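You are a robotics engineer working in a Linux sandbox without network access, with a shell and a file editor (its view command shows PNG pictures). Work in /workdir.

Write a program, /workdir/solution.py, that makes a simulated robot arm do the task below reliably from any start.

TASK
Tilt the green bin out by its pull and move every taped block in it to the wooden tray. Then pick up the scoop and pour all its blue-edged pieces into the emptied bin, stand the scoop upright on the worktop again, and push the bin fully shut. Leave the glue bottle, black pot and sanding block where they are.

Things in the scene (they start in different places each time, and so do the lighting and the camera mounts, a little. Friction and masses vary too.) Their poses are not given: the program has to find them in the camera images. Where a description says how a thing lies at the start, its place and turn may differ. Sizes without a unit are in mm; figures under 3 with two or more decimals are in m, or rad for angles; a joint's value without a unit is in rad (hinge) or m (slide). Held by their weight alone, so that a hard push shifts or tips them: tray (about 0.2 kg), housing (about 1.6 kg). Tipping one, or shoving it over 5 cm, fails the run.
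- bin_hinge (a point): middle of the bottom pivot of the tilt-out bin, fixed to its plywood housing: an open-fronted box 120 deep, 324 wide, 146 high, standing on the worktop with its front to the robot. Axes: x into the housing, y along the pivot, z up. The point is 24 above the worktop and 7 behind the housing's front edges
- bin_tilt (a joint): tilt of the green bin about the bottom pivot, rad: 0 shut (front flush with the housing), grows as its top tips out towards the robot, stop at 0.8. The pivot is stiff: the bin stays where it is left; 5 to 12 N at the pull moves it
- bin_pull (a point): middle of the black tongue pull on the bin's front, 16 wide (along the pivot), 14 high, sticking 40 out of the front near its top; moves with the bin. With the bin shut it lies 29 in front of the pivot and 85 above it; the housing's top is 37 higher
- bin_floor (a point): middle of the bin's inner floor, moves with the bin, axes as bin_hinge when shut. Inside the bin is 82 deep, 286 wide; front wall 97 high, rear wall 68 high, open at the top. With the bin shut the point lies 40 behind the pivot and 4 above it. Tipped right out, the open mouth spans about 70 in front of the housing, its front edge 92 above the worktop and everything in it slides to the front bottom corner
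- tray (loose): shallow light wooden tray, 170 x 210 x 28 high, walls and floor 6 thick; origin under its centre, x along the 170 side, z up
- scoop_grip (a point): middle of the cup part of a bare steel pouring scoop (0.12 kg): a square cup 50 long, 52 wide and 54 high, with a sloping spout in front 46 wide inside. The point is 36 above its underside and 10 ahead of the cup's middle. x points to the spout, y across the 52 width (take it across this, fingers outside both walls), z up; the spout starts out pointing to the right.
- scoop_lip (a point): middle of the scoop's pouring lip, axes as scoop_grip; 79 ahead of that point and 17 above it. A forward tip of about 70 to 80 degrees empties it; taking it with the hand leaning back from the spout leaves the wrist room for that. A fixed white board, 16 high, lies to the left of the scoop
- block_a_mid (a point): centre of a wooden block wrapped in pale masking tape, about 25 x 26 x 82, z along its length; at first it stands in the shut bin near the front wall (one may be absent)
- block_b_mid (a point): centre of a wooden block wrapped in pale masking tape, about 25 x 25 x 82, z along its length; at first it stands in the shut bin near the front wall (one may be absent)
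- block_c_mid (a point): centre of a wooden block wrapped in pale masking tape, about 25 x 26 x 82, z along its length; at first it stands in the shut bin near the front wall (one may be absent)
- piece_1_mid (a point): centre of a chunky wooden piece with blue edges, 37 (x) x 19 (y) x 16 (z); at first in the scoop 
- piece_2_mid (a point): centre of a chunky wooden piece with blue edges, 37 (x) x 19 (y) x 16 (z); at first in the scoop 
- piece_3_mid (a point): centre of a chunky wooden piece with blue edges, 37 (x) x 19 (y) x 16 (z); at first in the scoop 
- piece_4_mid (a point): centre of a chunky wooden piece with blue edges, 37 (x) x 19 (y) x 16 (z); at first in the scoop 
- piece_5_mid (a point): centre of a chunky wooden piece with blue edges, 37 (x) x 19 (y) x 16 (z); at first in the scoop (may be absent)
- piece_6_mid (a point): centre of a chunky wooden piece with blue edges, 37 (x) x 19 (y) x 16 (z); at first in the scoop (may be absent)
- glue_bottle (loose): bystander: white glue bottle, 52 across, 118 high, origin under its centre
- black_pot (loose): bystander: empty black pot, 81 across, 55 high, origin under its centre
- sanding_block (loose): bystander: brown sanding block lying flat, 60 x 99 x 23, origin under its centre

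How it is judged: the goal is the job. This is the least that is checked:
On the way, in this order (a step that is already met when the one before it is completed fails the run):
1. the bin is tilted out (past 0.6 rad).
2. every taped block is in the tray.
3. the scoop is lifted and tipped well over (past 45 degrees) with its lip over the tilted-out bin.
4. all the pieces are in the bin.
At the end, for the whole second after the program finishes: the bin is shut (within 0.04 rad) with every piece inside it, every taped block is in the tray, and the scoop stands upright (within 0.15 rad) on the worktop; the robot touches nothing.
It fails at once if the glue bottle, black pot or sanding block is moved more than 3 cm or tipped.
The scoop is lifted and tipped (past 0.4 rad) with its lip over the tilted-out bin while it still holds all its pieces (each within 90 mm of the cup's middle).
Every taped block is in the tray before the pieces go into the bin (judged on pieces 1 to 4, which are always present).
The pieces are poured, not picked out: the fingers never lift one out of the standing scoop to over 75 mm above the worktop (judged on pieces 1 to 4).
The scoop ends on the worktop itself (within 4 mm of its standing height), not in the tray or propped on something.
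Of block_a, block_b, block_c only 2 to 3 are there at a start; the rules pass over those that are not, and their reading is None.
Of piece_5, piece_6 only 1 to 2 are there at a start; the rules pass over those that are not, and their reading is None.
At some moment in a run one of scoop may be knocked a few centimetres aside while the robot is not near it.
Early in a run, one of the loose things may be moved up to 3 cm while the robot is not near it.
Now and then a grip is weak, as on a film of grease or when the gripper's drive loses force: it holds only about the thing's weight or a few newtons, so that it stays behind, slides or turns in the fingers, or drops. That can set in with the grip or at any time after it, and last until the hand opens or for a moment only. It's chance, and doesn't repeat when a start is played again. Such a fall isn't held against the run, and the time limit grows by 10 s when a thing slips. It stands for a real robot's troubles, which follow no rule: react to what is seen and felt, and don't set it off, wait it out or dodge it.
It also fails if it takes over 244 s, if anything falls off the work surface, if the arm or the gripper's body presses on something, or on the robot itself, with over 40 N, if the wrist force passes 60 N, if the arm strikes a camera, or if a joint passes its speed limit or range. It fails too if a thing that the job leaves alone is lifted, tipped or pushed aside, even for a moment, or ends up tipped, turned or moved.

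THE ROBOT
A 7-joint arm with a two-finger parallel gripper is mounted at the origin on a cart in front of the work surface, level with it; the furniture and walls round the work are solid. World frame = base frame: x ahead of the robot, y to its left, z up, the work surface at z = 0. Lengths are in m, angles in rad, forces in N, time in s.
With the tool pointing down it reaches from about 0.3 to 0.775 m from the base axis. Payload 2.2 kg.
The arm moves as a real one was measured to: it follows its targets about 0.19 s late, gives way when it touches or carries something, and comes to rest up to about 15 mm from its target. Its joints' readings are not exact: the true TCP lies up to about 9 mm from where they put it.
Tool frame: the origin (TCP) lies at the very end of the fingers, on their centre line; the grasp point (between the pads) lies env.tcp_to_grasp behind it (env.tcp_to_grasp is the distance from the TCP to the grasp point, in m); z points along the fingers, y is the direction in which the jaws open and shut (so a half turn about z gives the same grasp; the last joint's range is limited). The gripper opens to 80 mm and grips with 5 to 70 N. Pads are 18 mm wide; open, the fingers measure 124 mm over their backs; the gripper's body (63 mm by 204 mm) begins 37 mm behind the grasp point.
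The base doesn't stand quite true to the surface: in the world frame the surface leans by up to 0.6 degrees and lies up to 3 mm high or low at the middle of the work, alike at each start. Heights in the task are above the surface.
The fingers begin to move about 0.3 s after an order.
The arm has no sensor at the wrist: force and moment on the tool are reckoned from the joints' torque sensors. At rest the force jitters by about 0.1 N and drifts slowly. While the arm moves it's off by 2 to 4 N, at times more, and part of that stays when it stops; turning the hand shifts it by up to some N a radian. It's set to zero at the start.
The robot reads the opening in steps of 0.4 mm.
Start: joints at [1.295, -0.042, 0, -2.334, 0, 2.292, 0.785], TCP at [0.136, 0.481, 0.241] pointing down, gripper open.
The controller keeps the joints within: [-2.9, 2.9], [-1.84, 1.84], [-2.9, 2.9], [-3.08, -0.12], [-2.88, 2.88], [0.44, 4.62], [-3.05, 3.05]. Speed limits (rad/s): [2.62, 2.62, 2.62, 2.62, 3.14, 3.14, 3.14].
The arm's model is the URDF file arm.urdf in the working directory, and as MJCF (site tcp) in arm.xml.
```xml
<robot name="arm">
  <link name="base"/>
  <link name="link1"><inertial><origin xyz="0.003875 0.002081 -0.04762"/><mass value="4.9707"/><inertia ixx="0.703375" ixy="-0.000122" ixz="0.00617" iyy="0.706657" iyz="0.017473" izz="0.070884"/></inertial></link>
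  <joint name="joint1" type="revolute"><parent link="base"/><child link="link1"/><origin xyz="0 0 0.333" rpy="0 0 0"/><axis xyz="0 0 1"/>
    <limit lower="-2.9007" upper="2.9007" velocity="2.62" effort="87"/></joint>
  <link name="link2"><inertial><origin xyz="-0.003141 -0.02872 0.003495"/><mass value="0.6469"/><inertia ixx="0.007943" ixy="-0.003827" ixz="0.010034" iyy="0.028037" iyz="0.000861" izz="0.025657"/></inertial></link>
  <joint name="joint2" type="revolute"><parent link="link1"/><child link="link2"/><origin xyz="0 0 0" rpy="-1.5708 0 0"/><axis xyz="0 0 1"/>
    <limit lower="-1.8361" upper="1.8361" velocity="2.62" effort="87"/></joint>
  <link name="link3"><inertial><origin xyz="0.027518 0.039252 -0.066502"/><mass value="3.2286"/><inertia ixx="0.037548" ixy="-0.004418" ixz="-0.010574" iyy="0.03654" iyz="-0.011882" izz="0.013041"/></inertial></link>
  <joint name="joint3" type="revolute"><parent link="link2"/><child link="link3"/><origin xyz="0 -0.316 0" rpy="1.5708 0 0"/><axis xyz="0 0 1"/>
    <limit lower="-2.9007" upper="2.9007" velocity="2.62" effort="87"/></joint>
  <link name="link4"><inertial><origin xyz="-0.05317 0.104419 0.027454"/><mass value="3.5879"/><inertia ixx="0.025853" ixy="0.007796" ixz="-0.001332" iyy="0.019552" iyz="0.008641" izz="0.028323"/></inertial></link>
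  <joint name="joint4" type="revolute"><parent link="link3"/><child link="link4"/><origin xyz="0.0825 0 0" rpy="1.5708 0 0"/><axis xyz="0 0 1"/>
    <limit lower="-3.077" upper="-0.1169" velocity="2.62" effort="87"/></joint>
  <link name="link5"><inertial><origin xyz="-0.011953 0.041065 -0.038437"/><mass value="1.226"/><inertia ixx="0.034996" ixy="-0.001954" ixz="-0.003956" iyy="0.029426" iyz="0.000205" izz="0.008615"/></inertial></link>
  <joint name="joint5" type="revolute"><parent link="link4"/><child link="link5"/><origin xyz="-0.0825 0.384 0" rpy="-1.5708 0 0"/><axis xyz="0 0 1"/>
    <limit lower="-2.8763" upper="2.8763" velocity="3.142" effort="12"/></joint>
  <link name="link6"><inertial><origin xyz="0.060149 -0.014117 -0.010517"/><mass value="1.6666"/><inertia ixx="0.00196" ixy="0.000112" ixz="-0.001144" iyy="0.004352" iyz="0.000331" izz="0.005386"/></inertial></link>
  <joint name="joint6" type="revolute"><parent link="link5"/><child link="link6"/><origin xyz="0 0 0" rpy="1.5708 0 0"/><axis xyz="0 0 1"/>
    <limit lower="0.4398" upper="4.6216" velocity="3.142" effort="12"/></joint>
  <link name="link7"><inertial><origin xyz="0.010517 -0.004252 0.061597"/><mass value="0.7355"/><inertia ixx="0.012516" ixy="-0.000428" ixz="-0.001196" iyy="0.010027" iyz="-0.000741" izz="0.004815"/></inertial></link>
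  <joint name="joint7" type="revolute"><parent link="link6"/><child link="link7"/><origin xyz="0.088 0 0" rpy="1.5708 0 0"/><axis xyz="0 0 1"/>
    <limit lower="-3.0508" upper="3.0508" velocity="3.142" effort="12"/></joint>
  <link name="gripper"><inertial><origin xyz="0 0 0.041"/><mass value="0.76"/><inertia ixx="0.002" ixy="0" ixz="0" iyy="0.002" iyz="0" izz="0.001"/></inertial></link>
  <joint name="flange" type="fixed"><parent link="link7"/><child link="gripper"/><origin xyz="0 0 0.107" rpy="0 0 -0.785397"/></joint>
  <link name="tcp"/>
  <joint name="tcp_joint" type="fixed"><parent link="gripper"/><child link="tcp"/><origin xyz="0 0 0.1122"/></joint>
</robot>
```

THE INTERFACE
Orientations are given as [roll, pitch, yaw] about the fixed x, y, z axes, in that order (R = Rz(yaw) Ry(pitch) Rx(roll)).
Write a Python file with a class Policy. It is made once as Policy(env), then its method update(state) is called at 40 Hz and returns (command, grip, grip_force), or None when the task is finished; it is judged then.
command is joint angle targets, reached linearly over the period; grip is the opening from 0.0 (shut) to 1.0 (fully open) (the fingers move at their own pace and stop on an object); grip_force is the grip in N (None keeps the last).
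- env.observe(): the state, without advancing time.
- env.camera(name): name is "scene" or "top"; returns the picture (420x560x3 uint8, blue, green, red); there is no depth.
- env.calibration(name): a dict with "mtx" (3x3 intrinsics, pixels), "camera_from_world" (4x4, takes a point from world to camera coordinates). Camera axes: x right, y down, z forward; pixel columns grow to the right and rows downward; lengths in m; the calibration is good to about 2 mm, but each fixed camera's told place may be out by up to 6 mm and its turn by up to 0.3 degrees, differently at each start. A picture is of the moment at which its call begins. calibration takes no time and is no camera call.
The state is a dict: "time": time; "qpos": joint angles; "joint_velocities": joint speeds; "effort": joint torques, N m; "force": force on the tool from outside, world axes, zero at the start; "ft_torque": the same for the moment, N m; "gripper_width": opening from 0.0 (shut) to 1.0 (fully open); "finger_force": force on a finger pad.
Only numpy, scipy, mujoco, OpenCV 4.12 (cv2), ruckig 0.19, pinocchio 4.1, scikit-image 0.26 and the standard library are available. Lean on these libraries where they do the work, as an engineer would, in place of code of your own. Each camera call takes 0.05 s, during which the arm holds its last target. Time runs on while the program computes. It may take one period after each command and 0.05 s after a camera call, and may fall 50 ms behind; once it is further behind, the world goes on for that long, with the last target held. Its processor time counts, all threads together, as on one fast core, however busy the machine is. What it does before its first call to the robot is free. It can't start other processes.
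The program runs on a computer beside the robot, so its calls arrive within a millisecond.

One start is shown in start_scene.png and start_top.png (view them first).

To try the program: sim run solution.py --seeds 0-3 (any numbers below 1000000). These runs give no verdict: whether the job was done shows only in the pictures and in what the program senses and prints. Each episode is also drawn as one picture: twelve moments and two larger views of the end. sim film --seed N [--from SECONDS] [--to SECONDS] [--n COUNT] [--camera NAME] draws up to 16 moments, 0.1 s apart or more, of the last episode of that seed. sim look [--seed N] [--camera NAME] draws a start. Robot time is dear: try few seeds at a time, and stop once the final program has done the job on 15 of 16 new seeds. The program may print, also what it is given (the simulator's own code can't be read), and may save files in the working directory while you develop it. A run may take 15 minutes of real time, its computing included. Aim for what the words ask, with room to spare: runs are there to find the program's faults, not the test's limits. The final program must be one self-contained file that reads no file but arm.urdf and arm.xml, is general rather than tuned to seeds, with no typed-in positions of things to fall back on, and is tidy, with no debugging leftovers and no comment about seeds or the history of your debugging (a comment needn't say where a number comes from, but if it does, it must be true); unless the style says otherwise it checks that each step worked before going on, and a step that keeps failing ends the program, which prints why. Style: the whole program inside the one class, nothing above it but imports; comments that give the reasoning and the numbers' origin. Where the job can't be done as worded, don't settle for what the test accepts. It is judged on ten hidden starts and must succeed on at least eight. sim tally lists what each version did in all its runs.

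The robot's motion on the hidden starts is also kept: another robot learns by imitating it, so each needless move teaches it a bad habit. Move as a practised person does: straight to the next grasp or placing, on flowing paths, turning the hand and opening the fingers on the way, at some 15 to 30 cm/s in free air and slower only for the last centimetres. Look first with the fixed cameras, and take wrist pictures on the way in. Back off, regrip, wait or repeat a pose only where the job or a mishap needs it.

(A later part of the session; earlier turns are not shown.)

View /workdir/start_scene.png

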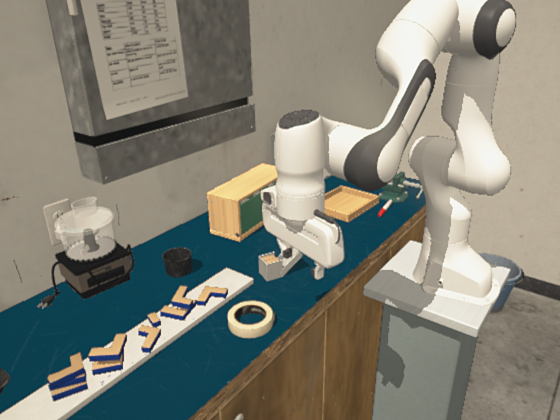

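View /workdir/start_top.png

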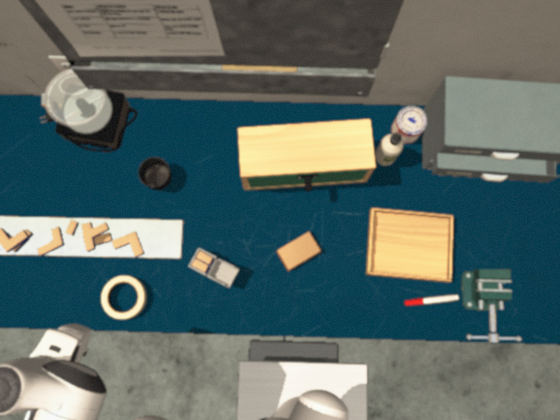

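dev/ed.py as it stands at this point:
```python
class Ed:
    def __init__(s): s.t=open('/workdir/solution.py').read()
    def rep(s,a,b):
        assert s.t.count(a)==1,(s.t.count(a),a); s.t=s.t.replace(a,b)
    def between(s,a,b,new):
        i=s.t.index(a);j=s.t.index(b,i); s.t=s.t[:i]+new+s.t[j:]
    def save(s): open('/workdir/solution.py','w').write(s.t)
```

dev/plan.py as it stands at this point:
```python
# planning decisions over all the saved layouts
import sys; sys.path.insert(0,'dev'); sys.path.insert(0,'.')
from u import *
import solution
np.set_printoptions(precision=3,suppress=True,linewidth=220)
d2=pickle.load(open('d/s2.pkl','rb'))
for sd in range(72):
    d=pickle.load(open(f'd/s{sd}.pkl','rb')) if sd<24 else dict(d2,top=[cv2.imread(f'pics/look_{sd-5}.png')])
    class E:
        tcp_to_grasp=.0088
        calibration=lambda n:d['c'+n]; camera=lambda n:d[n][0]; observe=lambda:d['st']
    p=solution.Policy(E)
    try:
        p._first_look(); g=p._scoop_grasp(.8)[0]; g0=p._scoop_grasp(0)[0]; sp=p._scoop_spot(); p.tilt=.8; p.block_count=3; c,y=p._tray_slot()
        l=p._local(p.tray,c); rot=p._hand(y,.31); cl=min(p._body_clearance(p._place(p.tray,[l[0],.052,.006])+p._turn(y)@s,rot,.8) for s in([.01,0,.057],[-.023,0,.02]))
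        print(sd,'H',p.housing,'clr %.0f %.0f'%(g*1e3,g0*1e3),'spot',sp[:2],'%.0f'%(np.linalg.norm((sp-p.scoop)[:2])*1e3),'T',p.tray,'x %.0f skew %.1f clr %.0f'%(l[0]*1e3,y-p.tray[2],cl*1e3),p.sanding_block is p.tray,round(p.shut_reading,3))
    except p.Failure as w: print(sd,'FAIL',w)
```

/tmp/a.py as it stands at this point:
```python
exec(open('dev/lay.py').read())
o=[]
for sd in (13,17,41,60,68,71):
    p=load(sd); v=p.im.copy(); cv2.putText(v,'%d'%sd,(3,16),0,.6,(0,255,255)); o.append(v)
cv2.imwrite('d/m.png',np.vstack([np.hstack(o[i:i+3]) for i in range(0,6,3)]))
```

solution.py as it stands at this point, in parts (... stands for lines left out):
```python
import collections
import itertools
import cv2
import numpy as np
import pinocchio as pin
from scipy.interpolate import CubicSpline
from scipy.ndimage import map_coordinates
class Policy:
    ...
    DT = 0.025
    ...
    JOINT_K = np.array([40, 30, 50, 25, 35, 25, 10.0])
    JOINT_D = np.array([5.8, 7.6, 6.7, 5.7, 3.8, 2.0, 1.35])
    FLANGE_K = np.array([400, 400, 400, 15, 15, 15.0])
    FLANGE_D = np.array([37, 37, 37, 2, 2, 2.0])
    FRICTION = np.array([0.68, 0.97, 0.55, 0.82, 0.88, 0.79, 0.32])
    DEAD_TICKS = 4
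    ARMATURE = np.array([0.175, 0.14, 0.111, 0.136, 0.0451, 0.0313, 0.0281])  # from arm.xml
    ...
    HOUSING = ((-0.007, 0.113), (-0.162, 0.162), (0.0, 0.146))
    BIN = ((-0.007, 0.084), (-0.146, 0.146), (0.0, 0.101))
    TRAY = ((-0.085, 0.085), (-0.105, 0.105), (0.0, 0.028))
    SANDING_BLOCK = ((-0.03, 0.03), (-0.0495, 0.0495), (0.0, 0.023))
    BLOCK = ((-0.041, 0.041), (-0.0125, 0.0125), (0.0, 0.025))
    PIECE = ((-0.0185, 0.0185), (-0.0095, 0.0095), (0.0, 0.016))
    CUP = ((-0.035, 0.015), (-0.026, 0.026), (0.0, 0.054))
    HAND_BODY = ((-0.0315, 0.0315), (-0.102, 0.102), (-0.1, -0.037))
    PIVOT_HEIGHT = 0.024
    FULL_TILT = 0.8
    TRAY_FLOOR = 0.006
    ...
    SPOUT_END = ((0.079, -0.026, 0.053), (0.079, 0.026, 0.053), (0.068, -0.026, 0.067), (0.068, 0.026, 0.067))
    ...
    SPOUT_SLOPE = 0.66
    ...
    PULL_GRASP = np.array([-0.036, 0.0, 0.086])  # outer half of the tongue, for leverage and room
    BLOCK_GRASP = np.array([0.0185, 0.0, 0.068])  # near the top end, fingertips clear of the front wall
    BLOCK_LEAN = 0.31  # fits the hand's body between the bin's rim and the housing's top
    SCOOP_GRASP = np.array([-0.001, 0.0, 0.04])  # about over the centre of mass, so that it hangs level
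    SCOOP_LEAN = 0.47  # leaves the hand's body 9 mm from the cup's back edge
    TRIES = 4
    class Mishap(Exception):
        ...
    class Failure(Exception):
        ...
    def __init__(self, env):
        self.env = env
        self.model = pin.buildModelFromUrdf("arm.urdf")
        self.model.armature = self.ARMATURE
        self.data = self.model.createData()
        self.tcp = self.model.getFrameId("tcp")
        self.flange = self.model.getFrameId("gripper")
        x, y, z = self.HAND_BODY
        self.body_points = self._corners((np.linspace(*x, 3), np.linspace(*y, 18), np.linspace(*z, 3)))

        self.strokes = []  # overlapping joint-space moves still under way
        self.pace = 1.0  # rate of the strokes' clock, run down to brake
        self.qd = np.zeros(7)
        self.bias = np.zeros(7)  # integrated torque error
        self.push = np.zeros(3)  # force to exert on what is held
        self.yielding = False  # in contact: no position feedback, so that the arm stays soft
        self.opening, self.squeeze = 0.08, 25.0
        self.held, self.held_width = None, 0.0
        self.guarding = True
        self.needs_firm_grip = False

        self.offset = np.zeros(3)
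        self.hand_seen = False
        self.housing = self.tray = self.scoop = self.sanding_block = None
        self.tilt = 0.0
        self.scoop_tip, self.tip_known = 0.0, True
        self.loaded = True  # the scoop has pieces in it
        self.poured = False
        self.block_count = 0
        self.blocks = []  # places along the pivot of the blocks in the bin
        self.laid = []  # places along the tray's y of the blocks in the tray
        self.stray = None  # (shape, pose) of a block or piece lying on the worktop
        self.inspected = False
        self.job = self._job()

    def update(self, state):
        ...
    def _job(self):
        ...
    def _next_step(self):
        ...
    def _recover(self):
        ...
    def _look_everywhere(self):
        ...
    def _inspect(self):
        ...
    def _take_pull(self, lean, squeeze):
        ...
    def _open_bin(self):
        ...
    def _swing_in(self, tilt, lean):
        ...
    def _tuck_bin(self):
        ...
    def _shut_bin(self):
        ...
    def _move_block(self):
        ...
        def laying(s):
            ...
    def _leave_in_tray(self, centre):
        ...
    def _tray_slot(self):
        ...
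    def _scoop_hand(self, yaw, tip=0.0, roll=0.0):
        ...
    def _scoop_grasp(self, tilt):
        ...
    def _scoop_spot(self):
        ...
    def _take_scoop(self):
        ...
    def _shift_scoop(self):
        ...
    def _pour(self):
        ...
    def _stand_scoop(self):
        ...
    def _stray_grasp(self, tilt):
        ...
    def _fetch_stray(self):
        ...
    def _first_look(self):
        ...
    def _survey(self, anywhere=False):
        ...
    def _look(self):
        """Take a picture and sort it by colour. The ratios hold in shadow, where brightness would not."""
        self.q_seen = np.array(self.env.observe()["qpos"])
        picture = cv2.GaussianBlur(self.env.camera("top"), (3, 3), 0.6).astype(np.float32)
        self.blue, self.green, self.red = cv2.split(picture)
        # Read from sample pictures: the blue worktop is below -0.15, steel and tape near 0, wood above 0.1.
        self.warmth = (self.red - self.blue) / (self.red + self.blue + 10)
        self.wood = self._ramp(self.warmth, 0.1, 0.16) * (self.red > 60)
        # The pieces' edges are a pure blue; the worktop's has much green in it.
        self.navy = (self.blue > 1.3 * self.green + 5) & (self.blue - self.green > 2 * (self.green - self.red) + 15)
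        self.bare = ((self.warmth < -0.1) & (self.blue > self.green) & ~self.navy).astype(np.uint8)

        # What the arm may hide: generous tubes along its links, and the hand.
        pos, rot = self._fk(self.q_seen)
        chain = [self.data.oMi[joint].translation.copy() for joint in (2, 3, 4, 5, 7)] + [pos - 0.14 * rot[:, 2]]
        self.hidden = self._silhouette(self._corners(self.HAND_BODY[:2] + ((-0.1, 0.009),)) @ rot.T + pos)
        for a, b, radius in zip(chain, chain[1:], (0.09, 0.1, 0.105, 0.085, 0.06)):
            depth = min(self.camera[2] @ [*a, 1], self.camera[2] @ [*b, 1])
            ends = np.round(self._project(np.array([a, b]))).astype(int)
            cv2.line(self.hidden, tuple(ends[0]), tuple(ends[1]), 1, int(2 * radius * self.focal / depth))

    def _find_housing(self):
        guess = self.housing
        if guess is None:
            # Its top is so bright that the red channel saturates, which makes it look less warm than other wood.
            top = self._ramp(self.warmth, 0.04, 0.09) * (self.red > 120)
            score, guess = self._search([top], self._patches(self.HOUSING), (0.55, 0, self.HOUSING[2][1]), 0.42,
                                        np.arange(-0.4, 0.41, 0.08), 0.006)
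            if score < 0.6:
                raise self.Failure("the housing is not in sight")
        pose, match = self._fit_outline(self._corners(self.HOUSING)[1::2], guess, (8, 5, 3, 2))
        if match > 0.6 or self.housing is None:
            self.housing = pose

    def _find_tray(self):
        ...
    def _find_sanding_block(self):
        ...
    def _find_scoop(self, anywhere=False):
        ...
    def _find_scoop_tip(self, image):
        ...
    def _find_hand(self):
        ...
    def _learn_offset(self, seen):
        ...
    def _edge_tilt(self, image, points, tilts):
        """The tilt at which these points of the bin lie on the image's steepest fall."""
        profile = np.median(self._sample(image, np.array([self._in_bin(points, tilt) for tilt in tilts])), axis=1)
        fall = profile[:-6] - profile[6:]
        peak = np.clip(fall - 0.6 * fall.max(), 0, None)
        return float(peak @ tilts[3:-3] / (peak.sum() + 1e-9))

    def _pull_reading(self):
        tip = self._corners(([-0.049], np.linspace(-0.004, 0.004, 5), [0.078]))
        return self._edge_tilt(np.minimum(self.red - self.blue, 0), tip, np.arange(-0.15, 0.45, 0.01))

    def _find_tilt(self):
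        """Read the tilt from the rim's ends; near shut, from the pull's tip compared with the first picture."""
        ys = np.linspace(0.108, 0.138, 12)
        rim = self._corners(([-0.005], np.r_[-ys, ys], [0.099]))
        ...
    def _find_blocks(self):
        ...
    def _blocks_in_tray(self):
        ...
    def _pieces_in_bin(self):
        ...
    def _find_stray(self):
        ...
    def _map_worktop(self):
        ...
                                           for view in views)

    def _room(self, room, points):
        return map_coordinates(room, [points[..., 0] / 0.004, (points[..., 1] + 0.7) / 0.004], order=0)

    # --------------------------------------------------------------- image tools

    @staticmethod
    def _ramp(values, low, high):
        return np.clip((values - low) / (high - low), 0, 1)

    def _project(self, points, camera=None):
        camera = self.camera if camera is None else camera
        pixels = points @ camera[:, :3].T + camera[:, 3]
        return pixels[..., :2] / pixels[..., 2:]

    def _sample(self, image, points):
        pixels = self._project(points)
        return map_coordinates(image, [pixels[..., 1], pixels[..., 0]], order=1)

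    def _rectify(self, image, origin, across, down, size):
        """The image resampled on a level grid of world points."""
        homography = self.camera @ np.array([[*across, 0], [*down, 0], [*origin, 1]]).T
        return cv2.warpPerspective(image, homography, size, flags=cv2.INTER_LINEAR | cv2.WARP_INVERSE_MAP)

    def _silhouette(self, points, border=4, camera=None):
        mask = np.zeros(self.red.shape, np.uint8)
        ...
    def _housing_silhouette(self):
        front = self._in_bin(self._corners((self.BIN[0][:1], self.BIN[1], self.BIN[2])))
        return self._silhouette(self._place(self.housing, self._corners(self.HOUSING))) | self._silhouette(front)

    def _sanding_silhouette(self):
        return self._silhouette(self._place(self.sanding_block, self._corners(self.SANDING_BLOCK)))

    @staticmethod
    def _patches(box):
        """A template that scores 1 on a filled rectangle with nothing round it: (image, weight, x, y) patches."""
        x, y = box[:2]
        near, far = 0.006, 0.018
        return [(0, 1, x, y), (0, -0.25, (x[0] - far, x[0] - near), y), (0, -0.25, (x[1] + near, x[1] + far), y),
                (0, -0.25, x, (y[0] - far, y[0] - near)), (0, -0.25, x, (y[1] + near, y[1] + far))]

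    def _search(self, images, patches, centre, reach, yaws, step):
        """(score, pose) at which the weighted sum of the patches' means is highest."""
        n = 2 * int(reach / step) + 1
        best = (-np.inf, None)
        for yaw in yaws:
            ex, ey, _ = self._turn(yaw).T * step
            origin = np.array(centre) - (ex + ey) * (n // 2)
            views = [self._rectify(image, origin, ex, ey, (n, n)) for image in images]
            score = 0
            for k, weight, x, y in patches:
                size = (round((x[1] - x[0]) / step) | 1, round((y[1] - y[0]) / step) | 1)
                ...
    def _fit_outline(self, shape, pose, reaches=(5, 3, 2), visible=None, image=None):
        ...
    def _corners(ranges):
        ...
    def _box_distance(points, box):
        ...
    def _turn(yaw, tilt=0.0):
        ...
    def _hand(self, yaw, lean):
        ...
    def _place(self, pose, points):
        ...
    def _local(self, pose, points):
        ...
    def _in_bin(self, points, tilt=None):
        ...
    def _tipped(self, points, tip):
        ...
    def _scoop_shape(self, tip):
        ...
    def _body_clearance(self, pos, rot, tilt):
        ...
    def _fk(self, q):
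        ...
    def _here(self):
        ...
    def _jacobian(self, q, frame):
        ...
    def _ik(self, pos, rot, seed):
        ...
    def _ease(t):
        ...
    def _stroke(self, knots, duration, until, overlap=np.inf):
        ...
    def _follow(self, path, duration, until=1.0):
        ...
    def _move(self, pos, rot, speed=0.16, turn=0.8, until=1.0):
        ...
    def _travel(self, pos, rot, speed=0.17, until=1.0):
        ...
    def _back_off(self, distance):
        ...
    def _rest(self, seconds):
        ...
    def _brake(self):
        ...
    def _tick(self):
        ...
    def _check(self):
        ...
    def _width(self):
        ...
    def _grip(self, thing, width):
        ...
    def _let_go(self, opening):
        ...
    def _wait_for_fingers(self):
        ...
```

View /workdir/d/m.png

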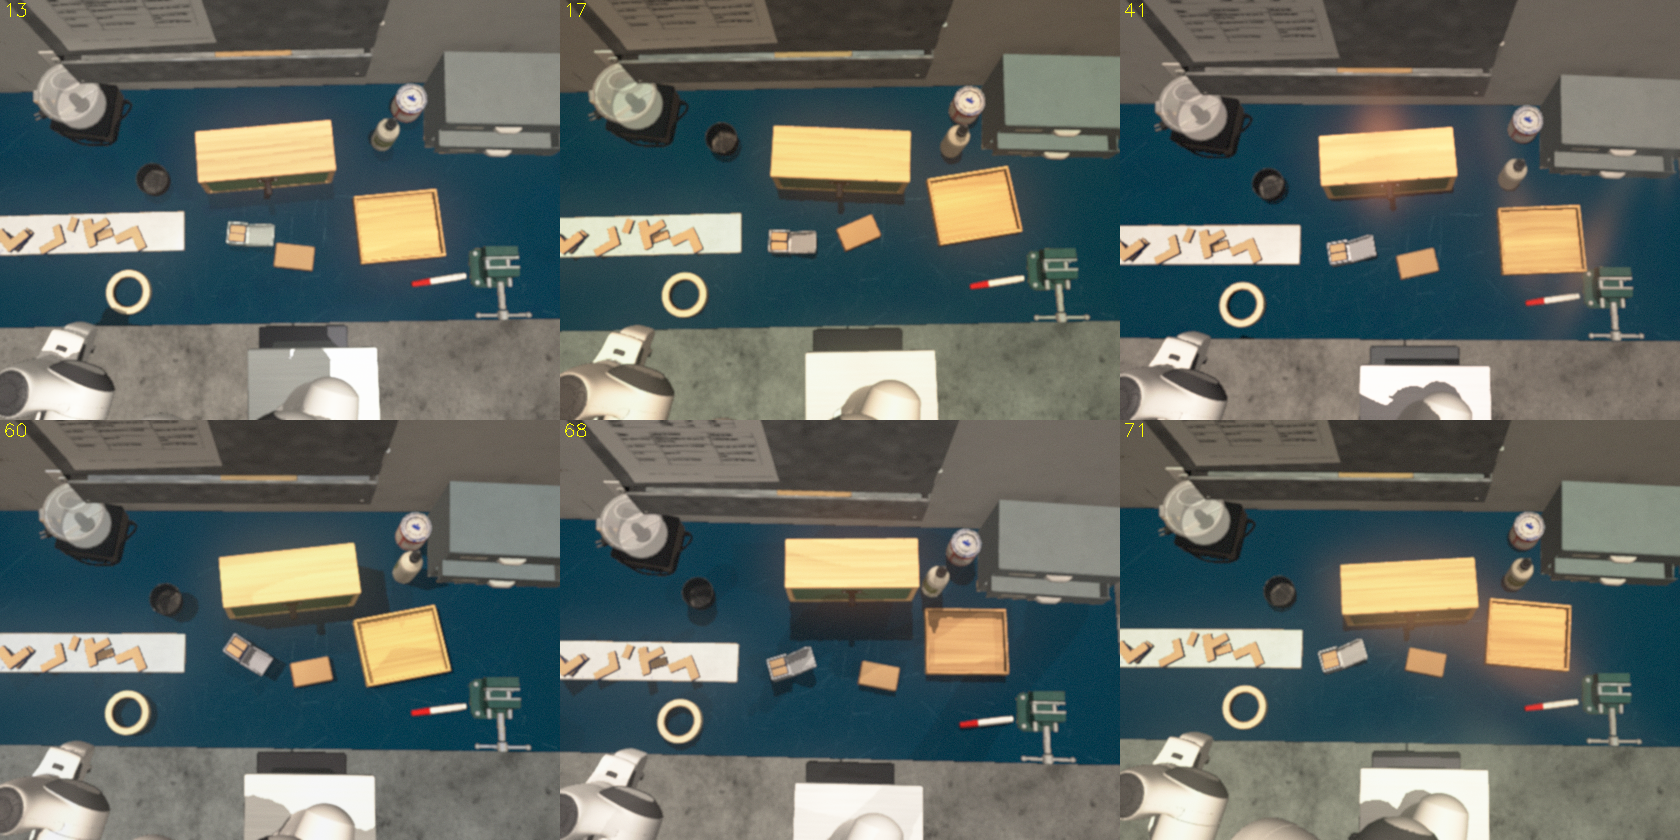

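```bash
cd /workdir && cp solution.py dev/v2_solution.py && cat > /tmp/a.py <<'E'
exec(open('dev/lay.py').read())
import time
def dehaze(picture):
    light=(picture/255)**2.2
    floor=cv2.morphologyEx(cv2.blur(light[...,2],(3,3)),cv2.MORPH_OPEN,np.ones((15,15)))
    dark=((floor<0.13)&(light[...,2]<floor+0.01)).astype(np.float32)
    glare=cv2.GaussianBlur(floor*dark,(0,0),5)/(cv2.GaussianBlur(dark,(0,0),5)+1e-3)
    light-=np.maximum(glare-0.006,0)[...,None]*np.float32([.15,.45,1])
    return 255*np.maximum(light,0)**(1/2.2)
o=[]
for sd in (13,17,41,60,68,71):
    p=load(sd); t=time.time(); v=dehaze(cv2.GaussianBlur(p.im,(3,3),.6).astype(np.float32)); print(time.time()-t)
    v=cv2.resize(np.clip(v[90:320,120:480]*1.5,0,255).astype(np.uint8),None,fx=1.7,fy=1.7); cv2.putText(v,'%d'%sd,(3,16),0,.6,(0,255,255)); o.append(v)
cv2.imwrite('d/m.png',np.vstack([np.hstack(o[i:i+3]) for i in range(0,6,3)]))
E
python3 /tmp/a.py
```

View /workdir/d/m.png

```text
0.0518949031829834
0.0582880973815918
0.044725656509399414
0.03722023963928223
0.049237728118896484
0.04598069190979004
```

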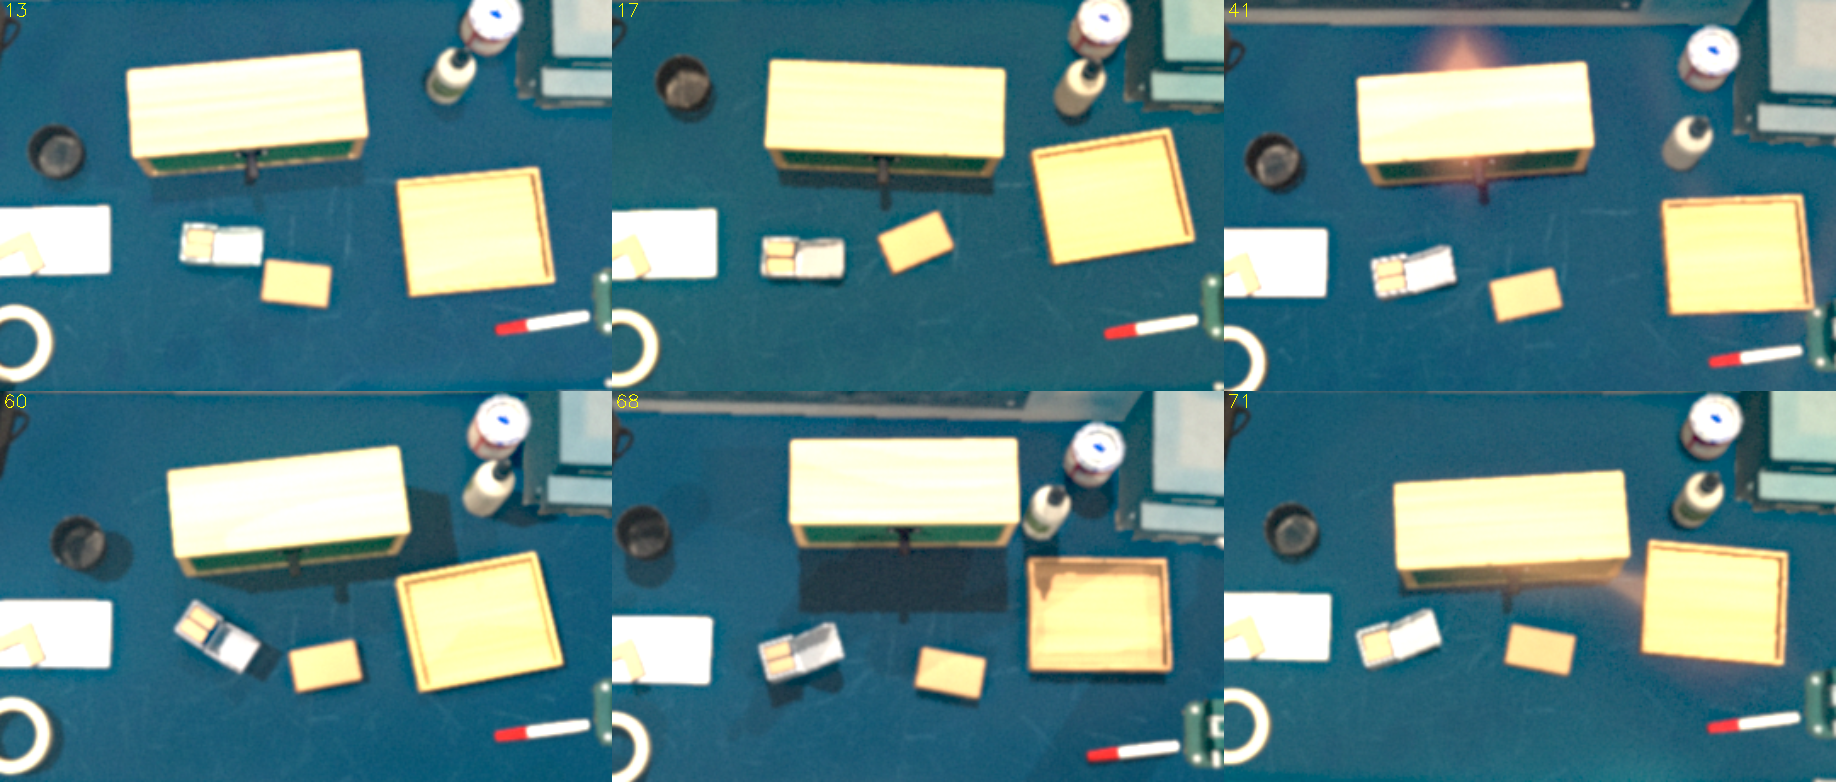

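```bash
cd /workdir && cat > /tmp/a.py <<'E'
exec(open('dev/lay.py').read())
import time
def glare(picture):
    blue,green,red=cv2.split(cv2.blur(picture,(3,3)))
    floor=cv2.morphologyEx(red,cv2.MORPH_OPEN,np.ones((15,15)))
    dark=((floor<160)&(red<floor+12)&((blue>0.68*green)|(red<60))).astype(np.float32)
    return np.maximum(cv2.GaussianBlur(floor**2*dark,(0,0),4)/(cv2.GaussianBlur(dark,(0,0),4)+1e-4)-25**2,0)
def dehaze(picture):
    g=glare(picture); t=time.time()
    g=np.minimum(g,picture[...,2]**2)
    r=np.sqrt(np.maximum(picture**2-g[...,None]*np.float32([.15,.45,1]),0)); print(time.time()-t); return r
o=[]
for sd in (13,17,41,60,68,71):
    p=load(sd); v=dehaze(cv2.GaussianBlur(p.im,(3,3),.6).astype(np.float32))
    v=cv2.resize(np.clip(v[90:320,120:480]*1.5,0,255).astype(np.uint8),None,fx=1.7,fy=1.7); cv2.putText(v,'%d'%sd,(3,16),0,.6,(0,255,255)); o.append(v)
print(p.im[190:200:3,355:368:3])
cv2.imwrite('d/m.png',np.vstack([np.hstack(o[i:i+3]) for i in range(0,6,3)]))
E
python3 /tmp/a.py
```

View /workdir/d/m.png

```text
0.008765220642089844
0.009244918823242188
0.008533477783203125
0.00925755500793457
0.009457111358642578
0.008919954299926758
[[[ 74  97 126]
  [ 85  93 108]
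  [ 85  90 106]
  [ 81  88 105]
  [ 66  85 110]]

 [[ 81  91 111]
  [ 85  93 112]
  [ 85  91 110]
  [ 80  90 107]
  [ 65  87 117]]

 [[ 84  92 113]
  [ 85  95 110]
  [ 84  91 111]
  [ 82  92 111]
  [ 69  92 128]]

 [[ 84  92 110]
  [ 86  96 113]
  [ 85  93 112]
  [ 81  93 112]
  [ 73 100 136]]]
```

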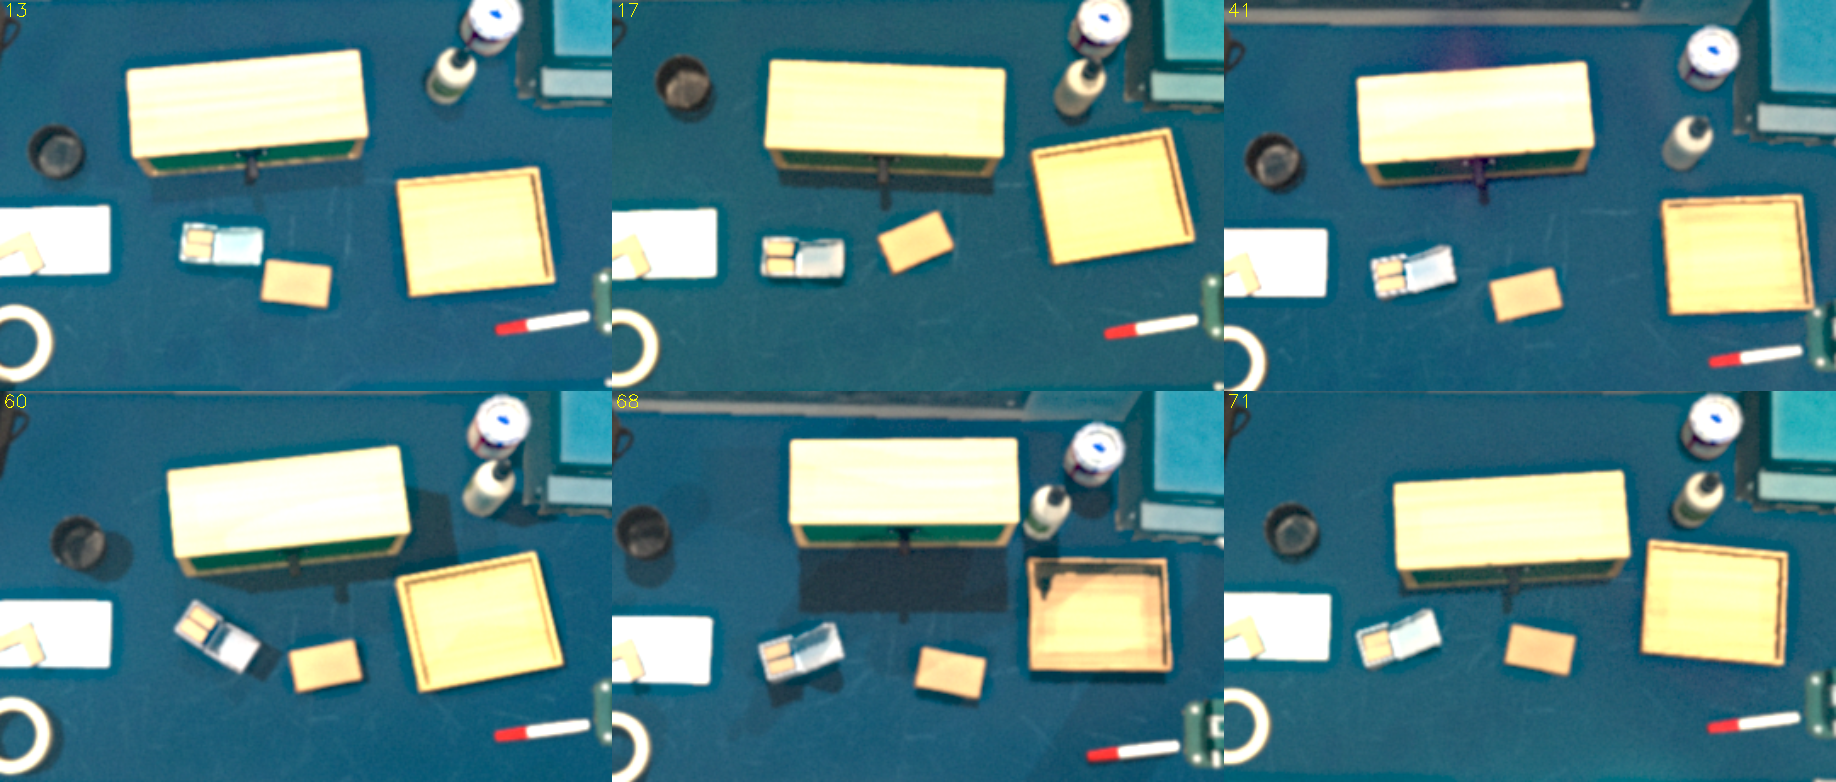

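```bash
cd /workdir && python3 - <<'E'
s=open('/tmp/a.py').read()
i=s.index('def glare');j=s.index('def dehaze')
s=s[:i]+'''def glare(picture):
    blue,green,red=cv2.split(cv2.blur(picture,(3,3)))
    floor=cv2.morphologyEx(red,cv2.MORPH_OPEN,np.ones((25,25)))
    even=cv2.morphologyEx(red,cv2.MORPH_GRADIENT,np.ones((5,5)))<22
    dark=(even&(red<floor+12)&(blue<105)&(red<160)&((blue>0.68*green)|(red<60))).astype(np.float32)
    return np.maximum(cv2.GaussianBlur(floor**2*dark,(0,0),5)/(cv2.GaussianBlur(dark,(0,0),5)+1e-4)-25**2,0)
'''+s[j:]
open('/tmp/a.py','w').write(s)
E
python3 /tmp/a.py >/dev/null
```

View /workdir/d/m.png

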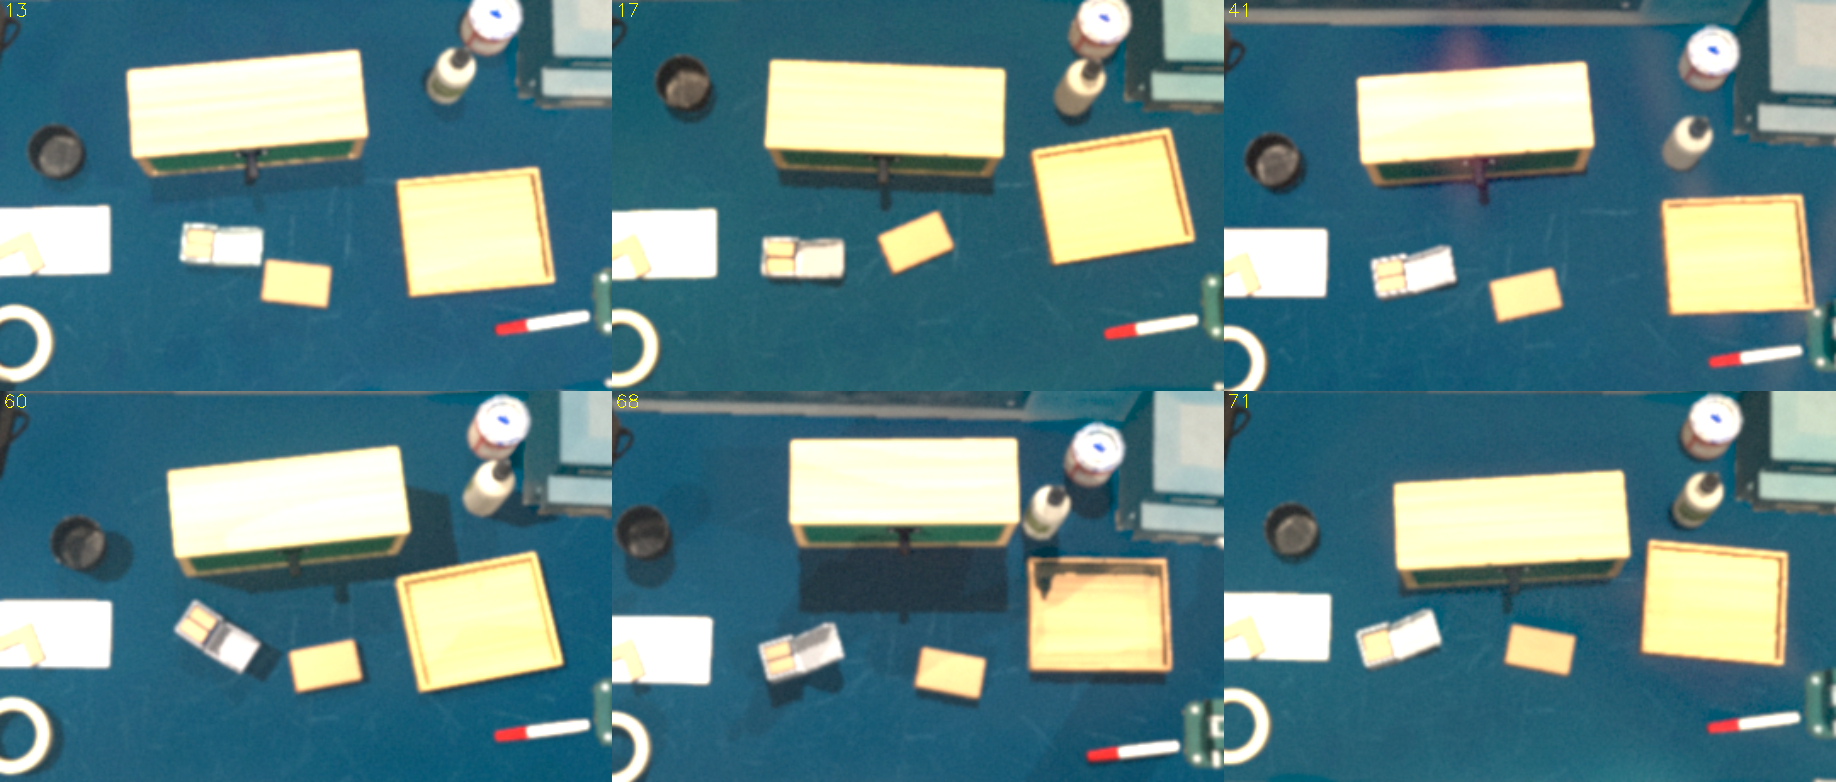

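```bash
cd /workdir && cat > /tmp/e.py <<'E'
import sys; sys.path.insert(0,'dev')
from ed import Ed
e=Ed()
e.rep('''        self.blue, self.green, self.red = cv2.split(picture)
''','''        if self.glare is None:
            self.glare = self._measure_glare(picture)
        # Light adds about as the squares of the pixel values. The glare's colour was read from sample pictures.
        light = picture * picture
        glare = np.minimum(self.glare, light[..., 2])
        self.blue, self.green, self.red = (np.sqrt(np.maximum(light[..., k] - share * glare, 0))
                                           for k, share in enumerate((0.15, 0.45, 1.0)))
''')
e.rep('''    def _find_housing(self):
''','''    @staticmethod
    def _measure_glare(picture):
        """In some light an orange glare spreads from the bright wood. The worktop has next to no red of its own,
        so the red on its dark, even patches measures the glare. What is below 25 levels does no harm."""
        blue, green, red = cv2.split(cv2.blur(picture, (3, 3)))
        floor = cv2.morphologyEx(red, cv2.MORPH_OPEN, np.ones((25, 25)))
        even = cv2.morphologyEx(red, cv2.MORPH_GRADIENT, np.ones((5, 5))) < 22
        not_wood = (blue > 0.68 * green) | (red < 60)
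        worktop = (even & not_wood & (red < np.minimum(floor + 12, 160)) & (blue < 105)).astype(np.float32)
        total, weight = (cv2.GaussianBlur(image, (0, 0), 5) for image in (floor * floor * worktop, worktop))
        return np.maximum(total / (weight + 0.003) - 25 ** 2, 0)

    def _find_housing(self):
''')
e.rep("        self.offset = np.zeros(3)\n","        self.glare = None\n        self.offset = np.zeros(3)\n")
e.rep("np.minimum(self.red - self.blue, 0), tip","np.minimum(self.red, 70), tip")
e.rep('''    def _pull_reading(self):
''','''    def _pull_reading(self):
        """Black as it is, the pull has more red than the worktop behind it, in light or in shadow."""
''')
e.save()
E
python3 /tmp/e.py; python3 dev/plan.py
```

```text
0 H [ 0.573  0.05  -0.122] clr 19 28 spot [0.536 0.273] 71 T [ 0.464 -0.267  0.088] x 0 skew 0.0 clr 28 False -0.063
1 H [0.625 0.046 0.104] clr 14 74 spot [0.422 0.241] 80 T [ 0.464 -0.264 -0.037] x 0 skew 0.0 clr 68 False -0.065
2 H [ 0.606  0.09  -0.102] clr -7 34 spot [0.326 0.339] 177 T [ 0.465 -0.265 -0.179] x 20 skew 0.0 clr 66 False -0.069
3 H [ 0.615 -0.046  0.008] clr 102 127 spot [0.415 0.238] 0 T [ 0.46  -0.303  0.012] x 0 skew 0.0 clr 54 False -0.067
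4 H [ 0.623  0.    -0.108] clr 54 97 spot [0.447 0.238] 10 T [ 0.447 -0.271 -0.136] x 20 skew 0.0 clr 24 False -0.075
5 H [ 0.622 -0.014 -0.11 ] clr 54 116 spot [0.425 0.223] 10 T [ 0.44  -0.24   0.019] x -0 skew 0.0 clr 66 False -0.076
6 H [ 0.56   0.06  -0.029] clr 15 40 spot [0.356 0.28 ] 85 T [ 0.477 -0.243 -0.066] x -20 skew 0.2 clr 15 False -0.07
7 H [ 0.603  0.066 -0.066] clr -1 40 spot [0.351 0.294] 135 T [ 0.488 -0.315  0.13 ] x -0 skew 0.0 clr 88 False -0.073
8 H [0.576 0.119 0.064] clr -6 30 spot [0.326 0.32 ] 113 T [ 0.492 -0.323 -0.053] x -0 skew 0.0 clr 137 False -0.069
9 H [ 0.619 -0.026  0.061] clr 100 133 spot [0.396 0.249] 0 T [ 0.513 -0.257  0.164] x -0 skew 0.0 clr 29 False -0.077
10 H [ 0.6    0.064 -0.036] clr 163 208 spot [0.336 0.285] 0 T [ 0.435 -0.216 -0.057] x -0 skew 0.0 clr 49 False -0.061
11 H [ 0.53   0.033 -0.115] clr 16 26 spot [0.412 0.263] 70 T [ 0.45  -0.263 -0.148] x 20 skew 0.2 clr 1 False -0.058
12 H [ 0.612  0.078 -0.084] clr -4 21 spot [0.563 0.292] 99 T [ 0.437 -0.301 -0.159] x 20 skew 0.2 clr 96 False -0.068
13 H [0.569 0.102 0.065] clr -31 13 spot [0.35 0.3 ] 158 T [ 0.453 -0.227  0.072] x -0 skew 0.0 clr 42 False -0.058
14 H [0.571 0.004 0.088] clr 18 28 spot [0.439 0.232] 0 T [ 0.452 -0.284  0.09 ] x 0 skew 0.0 clr 42 False -0.054
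15 H [0.61  0.053 0.036] clr 90 132 spot [0.368 0.254] 14 T [ 0.482 -0.287  0.132] x 0 skew 0.0 clr 62 False -0.075
16 H [0.567 0.057 0.08 ] clr 90 111 spot [0.356 0.278] 10 T [ 0.515 -0.259  0.135] x -20 skew 0.0 clr 16 False -0.065
17 H [ 0.555  0.069 -0.064] clr 0 37 spot [0.337 0.301] 120 T [ 0.502 -0.271  0.143] x 0 skew 0.0 clr 37 False -0.072
18 H [ 0.576  0.091 -0.103] clr -9 31 spot [0.323 0.334] 208 T [ 0.482 -0.262  0.029] x -0 skew 0.0 clr 58 False -0.072
19 H [ 0.574  0.074 -0.106] clr 21 72 spot [0.343 0.315] 86 T [ 0.48  -0.262  0.016] x -0 skew 0.0 clr 42 False -0.062
20 H [ 0.603  0.009 -0.054] clr 93 112 spot [0.448 0.233] 0 T [ 0.486 -0.32   0.169] x -0 skew 0.0 clr 46 False -0.045
21 H [ 0.652  0.01  -0.103] clr 67 122 spot [0.447 0.244] 10 T [ 0.489 -0.218 -0.157] x -0 skew 0.0 clr 30 False -0.072
22 H [0.605 0.013 0.031] clr 20 57 spot [0.437 0.222] 0 T [ 0.465 -0.237  0.132] x -0 skew 0.0 clr 55 False -0.069
23 H [ 0.585  0.112 -0.099] clr -42 6 spot [0.695 0.391] 290 T [ 0.513 -0.283 -0.122] x 0 skew 0.0 clr 85 False -0.064
24 H [ 0.592 -0.002 -0.031] clr 25 65 spot [0.434 0.22 ] 0 T [ 0.451 -0.278 -0.197] x -0 skew 0.2 clr 28 False -0.047
25 H [ 0.656  0.015 -0.06 ] clr 42 65 spot [0.499 0.24 ] 30 T [ 0.446 -0.273  0.021] x 0 skew 0.0 clr 100 False 0.02
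26 H [0.57  0.028 0.024] clr 24 36 spot [0.433 0.246] 0 T [ 0.477 -0.295 -0.157] x 0 skew 0.0 clr 24 False -0.067
27 H [ 0.646  0.046 -0.102] clr 34 93 spot [0.455 0.282] 50 T [ 0.464 -0.231 -0.172] x 0 skew 0.0 clr 40 False -0.074
28 H [0.605 0.044 0.113] clr 50 79 spot [0.407 0.257] 0 T [ 0.498 -0.243 -0.024] x -0 skew 0.0 clr 21 False -0.05
29 H [ 0.544  0.008 -0.038] clr 36 36 spot [0.442 0.261] 0 T [ 0.484 -0.349 -0.221] x 0 skew 0.0 clr 47 False -0.061
30 H [ 0.611  0.011 -0.03 ] clr 61 63 spot [0.466 0.23 ] 0 T [ 0.446 -0.222 -0.203] x -0 skew 0.0 clr 31 False -0.074
31 H [0.595 0.117 0.02 ] clr 24 84 spot [0.312 0.322] 100 T [ 0.469 -0.287 -0.072] x 0 skew 0.2 clr 107 False -0.055
32 H [ 0.597  0.081 -0.076] clr -18 11 spot [0.542 0.299] 114 T [ 0.496 -0.278  0.041] x -0 skew 0.0 clr 64 False -0.061
33 H [ 0.56   0.068 -0.186] clr -9 29 spot [0.339 0.327] 142 T [ 0.396 -0.241 -0.309] x -0 skew 0.0 clr 38 False -0.052
34 H [0.569 0.131 0.032] clr 32 76 spot [0.332 0.339] 78 T [ 0.502 -0.25   0.157] x -0 skew 0.0 clr 76 False -0.057
35 H [ 0.594  0.062 -0.075] clr 9 21 spot [0.535 0.285] 92 T [ 0.415 -0.241 -0.105] x 20 skew 0.0 clr 36 False -0.061
36 H [ 0.565 -0.023 -0.104] clr 60 81 spot [0.417 0.228] 0 T [ 0.409 -0.299  0.074] x -0 skew 0.0 clr 49 False -0.067
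37 H [ 0.615  0.001 -0.005] clr 8 70 spot [0.438 0.213] 30 T [ 0.452 -0.26  -0.222] x 0 skew 0.0 clr 30 False -0.062
38 H [ 0.527 -0.006 -0.123] clr 165 189 spot [0.337 0.354] 0 T [ 0.366 -0.301 -0.233] x 20 skew 0.2 clr 19 False -0.047
39 H [ 0.621  0.074 -0.061] clr 27 80 spot [0.343 0.302] 117 T [ 0.482 -0.264 -0.123] x -0 skew 0.0 clr 50 False -0.057
40 H [ 0.632 -0.022 -0.286] clr 51 113 spot [0.485 0.24 ] 14 T [ 0.444 -0.23  -0.241] x -0 skew 0.0 clr 28 False -0.064
41 H [0.568 0.09  0.04 ] clr 10 48 spot [0.335 0.293] 106 T [ 0.423 -0.296  0.008] x 0 skew 0.0 clr 96 False -0.07
42 H [ 0.562  0.095 -0.061] clr 16 75 spot [0.345 0.326] 108 T [ 0.406 -0.227  0.013] x -0 skew 0.0 clr 53 False -0.062
43 H [0.642 0.025 0.067] clr 127 159 spot [0.399 0.238] 0 T [ 0.45  -0.306 -0.106] x 20 skew 0.0 clr 70 False -0.062
44 H [ 0.603 -0.01   0.092] clr 27 27 spot [0.463 0.2  ] 0 T [ 0.476 -0.28  -0.084] x 0 skew 0.0 clr 27 False -0.047
45 H [0.556 0.026 0.066] clr 107 122 spot [0.351 0.251] 0 T [ 0.438 -0.247  0.034] x -0 skew 0.0 clr 30 False -0.048
46 H [ 0.603 -0.01   0.01 ] clr 74 75 spot [0.445 0.228] 0 T [ 0.484 -0.335  0.094] x 0 skew 0.0 clr 41 False -0.055
47 H [ 0.631  0.069 -0.092] clr 56 126 spot [0.327 0.314] 170 T [ 0.511 -0.311  0.145] x -0 skew 0.0 clr 91 False -0.037
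48 H [0.553 0.045 0.035] clr -25 -15 spot [0.462 0.251] 60 T [ 0.461 -0.253  0.005] x -20 skew 0.0 clr 21 False -0.068
49 H [0.595 0.004 0.003] clr 14 29 spot [0.453 0.221] 30 T [ 0.434 -0.235 -0.179] x 0 skew 0.0 clr 33 False -0.075
50 H [0.607 0.064 0.063] clr 8 56 spot [0.377 0.259] 89 T [ 0.449 -0.285 -0.025] x 0 skew 0.0 clr 75 False -0.068
51 H [ 0.578  0.033 -0.036] clr 112 131 spot [0.388 0.282] 0 T [ 0.437 -0.284 -0.186] x 20 skew 0.2 clr 28 False -0.052
52 H [ 0.551  0.024 -0.145] clr 62 62 spot [0.447 0.264] 0 T [ 0.486 -0.272 -0.218] x -20 skew 0.2 clr -1 False -0.043
53 H [ 0.534 -0.007  0.061] clr 64 64 spot [0.458 0.244] 0 T [ 0.41  -0.265  0.033] x 20 skew 0.0 clr 20 False -0.049
54 H [0.59  0.002 0.062] clr 57 57 spot [0.458 0.245] 0 T [ 0.459 -0.22   0.064] x 0 skew 0.0 clr 42 False -0.075
55 H [0.626 0.082 0.045] clr 70 138 spot [0.321 0.283] 71 T [ 0.466 -0.26   0.293] x -0 skew 0.0 clr 114 False -0.046
56 H [0.602 0.026 0.021] clr 121 155 spot [0.363 0.263] 0 T [ 0.482 -0.265  0.007] x -0 skew 0.0 clr 25 False -0.058
57 H [ 0.584  0.009 -0.197] clr 12 67 spot [0.417 0.259] 60 T [ 0.41  -0.293 -0.304] x 20 skew 0.0 clr 34 False -0.064
58 H [ 0.58   0.076 -0.115] clr 8 38 spot [0.363 0.316] 103 T [ 0.453 -0.282 -0.185] x 20 skew 0.0 clr 60 False -0.057
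59 H [0.551 0.021 0.128] clr 58 67 spot [0.372 0.255] 0 T [ 0.447 -0.228  0.117] x -0 skew 0.0 clr 33 False -0.068
60 H [0.569 0.035 0.077] clr -34 -15 spot [0.458 0.237] 70 T [ 0.462 -0.246  0.156] x -0 skew 0.0 clr 37 False -0.042
61 H [0.6   0.025 0.037] clr 12 56 spot [0.429 0.231] 40 T [ 0.476 -0.274  0.166] x -0 skew 0.0 clr 51 False -0.048
62 H [ 0.574  0.103 -0.083] clr -30 11 spot [0.554 0.368] 189 T [ 0.428 -0.265  0.121] x 0 skew 0.0 clr 89 False -0.047
63 H [ 0.592 -0.016  0.042] clr 84 84 spot [0.479 0.232] 0 T [ 0.454 -0.225 -0.129] x -0 skew 0.0 clr 24 False -0.078
64 H [0.588 0.059 0.044] clr 23 48 spot [0.344 0.262] 85 T [ 0.412 -0.281  0.04 ] x 0 skew 0.0 clr 92 False -0.061
65 H [ 0.569  0.097 -0.092] clr -14 19 spot [0.327 0.333] 156 T [ 0.446 -0.259 -0.204] x 20 skew 0.0 clr 59 False -0.051
66 H [0.592 0.051 0.004] clr 107 146 spot [0.358 0.285] 0 T [ 0.433 -0.241 -0.05 ] x -0 skew 0.0 clr 49 False -0.074
67 H [ 0.553  0.022 -0.086] clr 8 29 spot [0.435 0.243] 10 T [ 0.483 -0.279 -0.098] x -20 skew 0.0 clr 5 False -0.065
68 H [ 0.599  0.034 -0.029] clr 45 82 spot [0.419 0.253] 40 T [ 0.473 -0.26  -0.038] x -0 skew 0.0 clr 20 False -0.056
69 H [0.56  0.019 0.033] clr 104 104 spot [0.405 0.266] 0 T [ 0.433 -0.218 -0.048] x 0 skew 0.0 clr 25 False -0.066
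70 H [0.55  0.023 0.053] clr 67 67 spot [0.49  0.278] 0 T [ 0.489 -0.281 -0.249] x 0 skew 0.2 clr 2 False -0.042
71 H [0.542 0.04  0.023] clr 43 43 spot [0.44  0.255] 20 T [ 0.49  -0.267 -0.125] x -0 skew 0.2 clr 5 False 0.237
```

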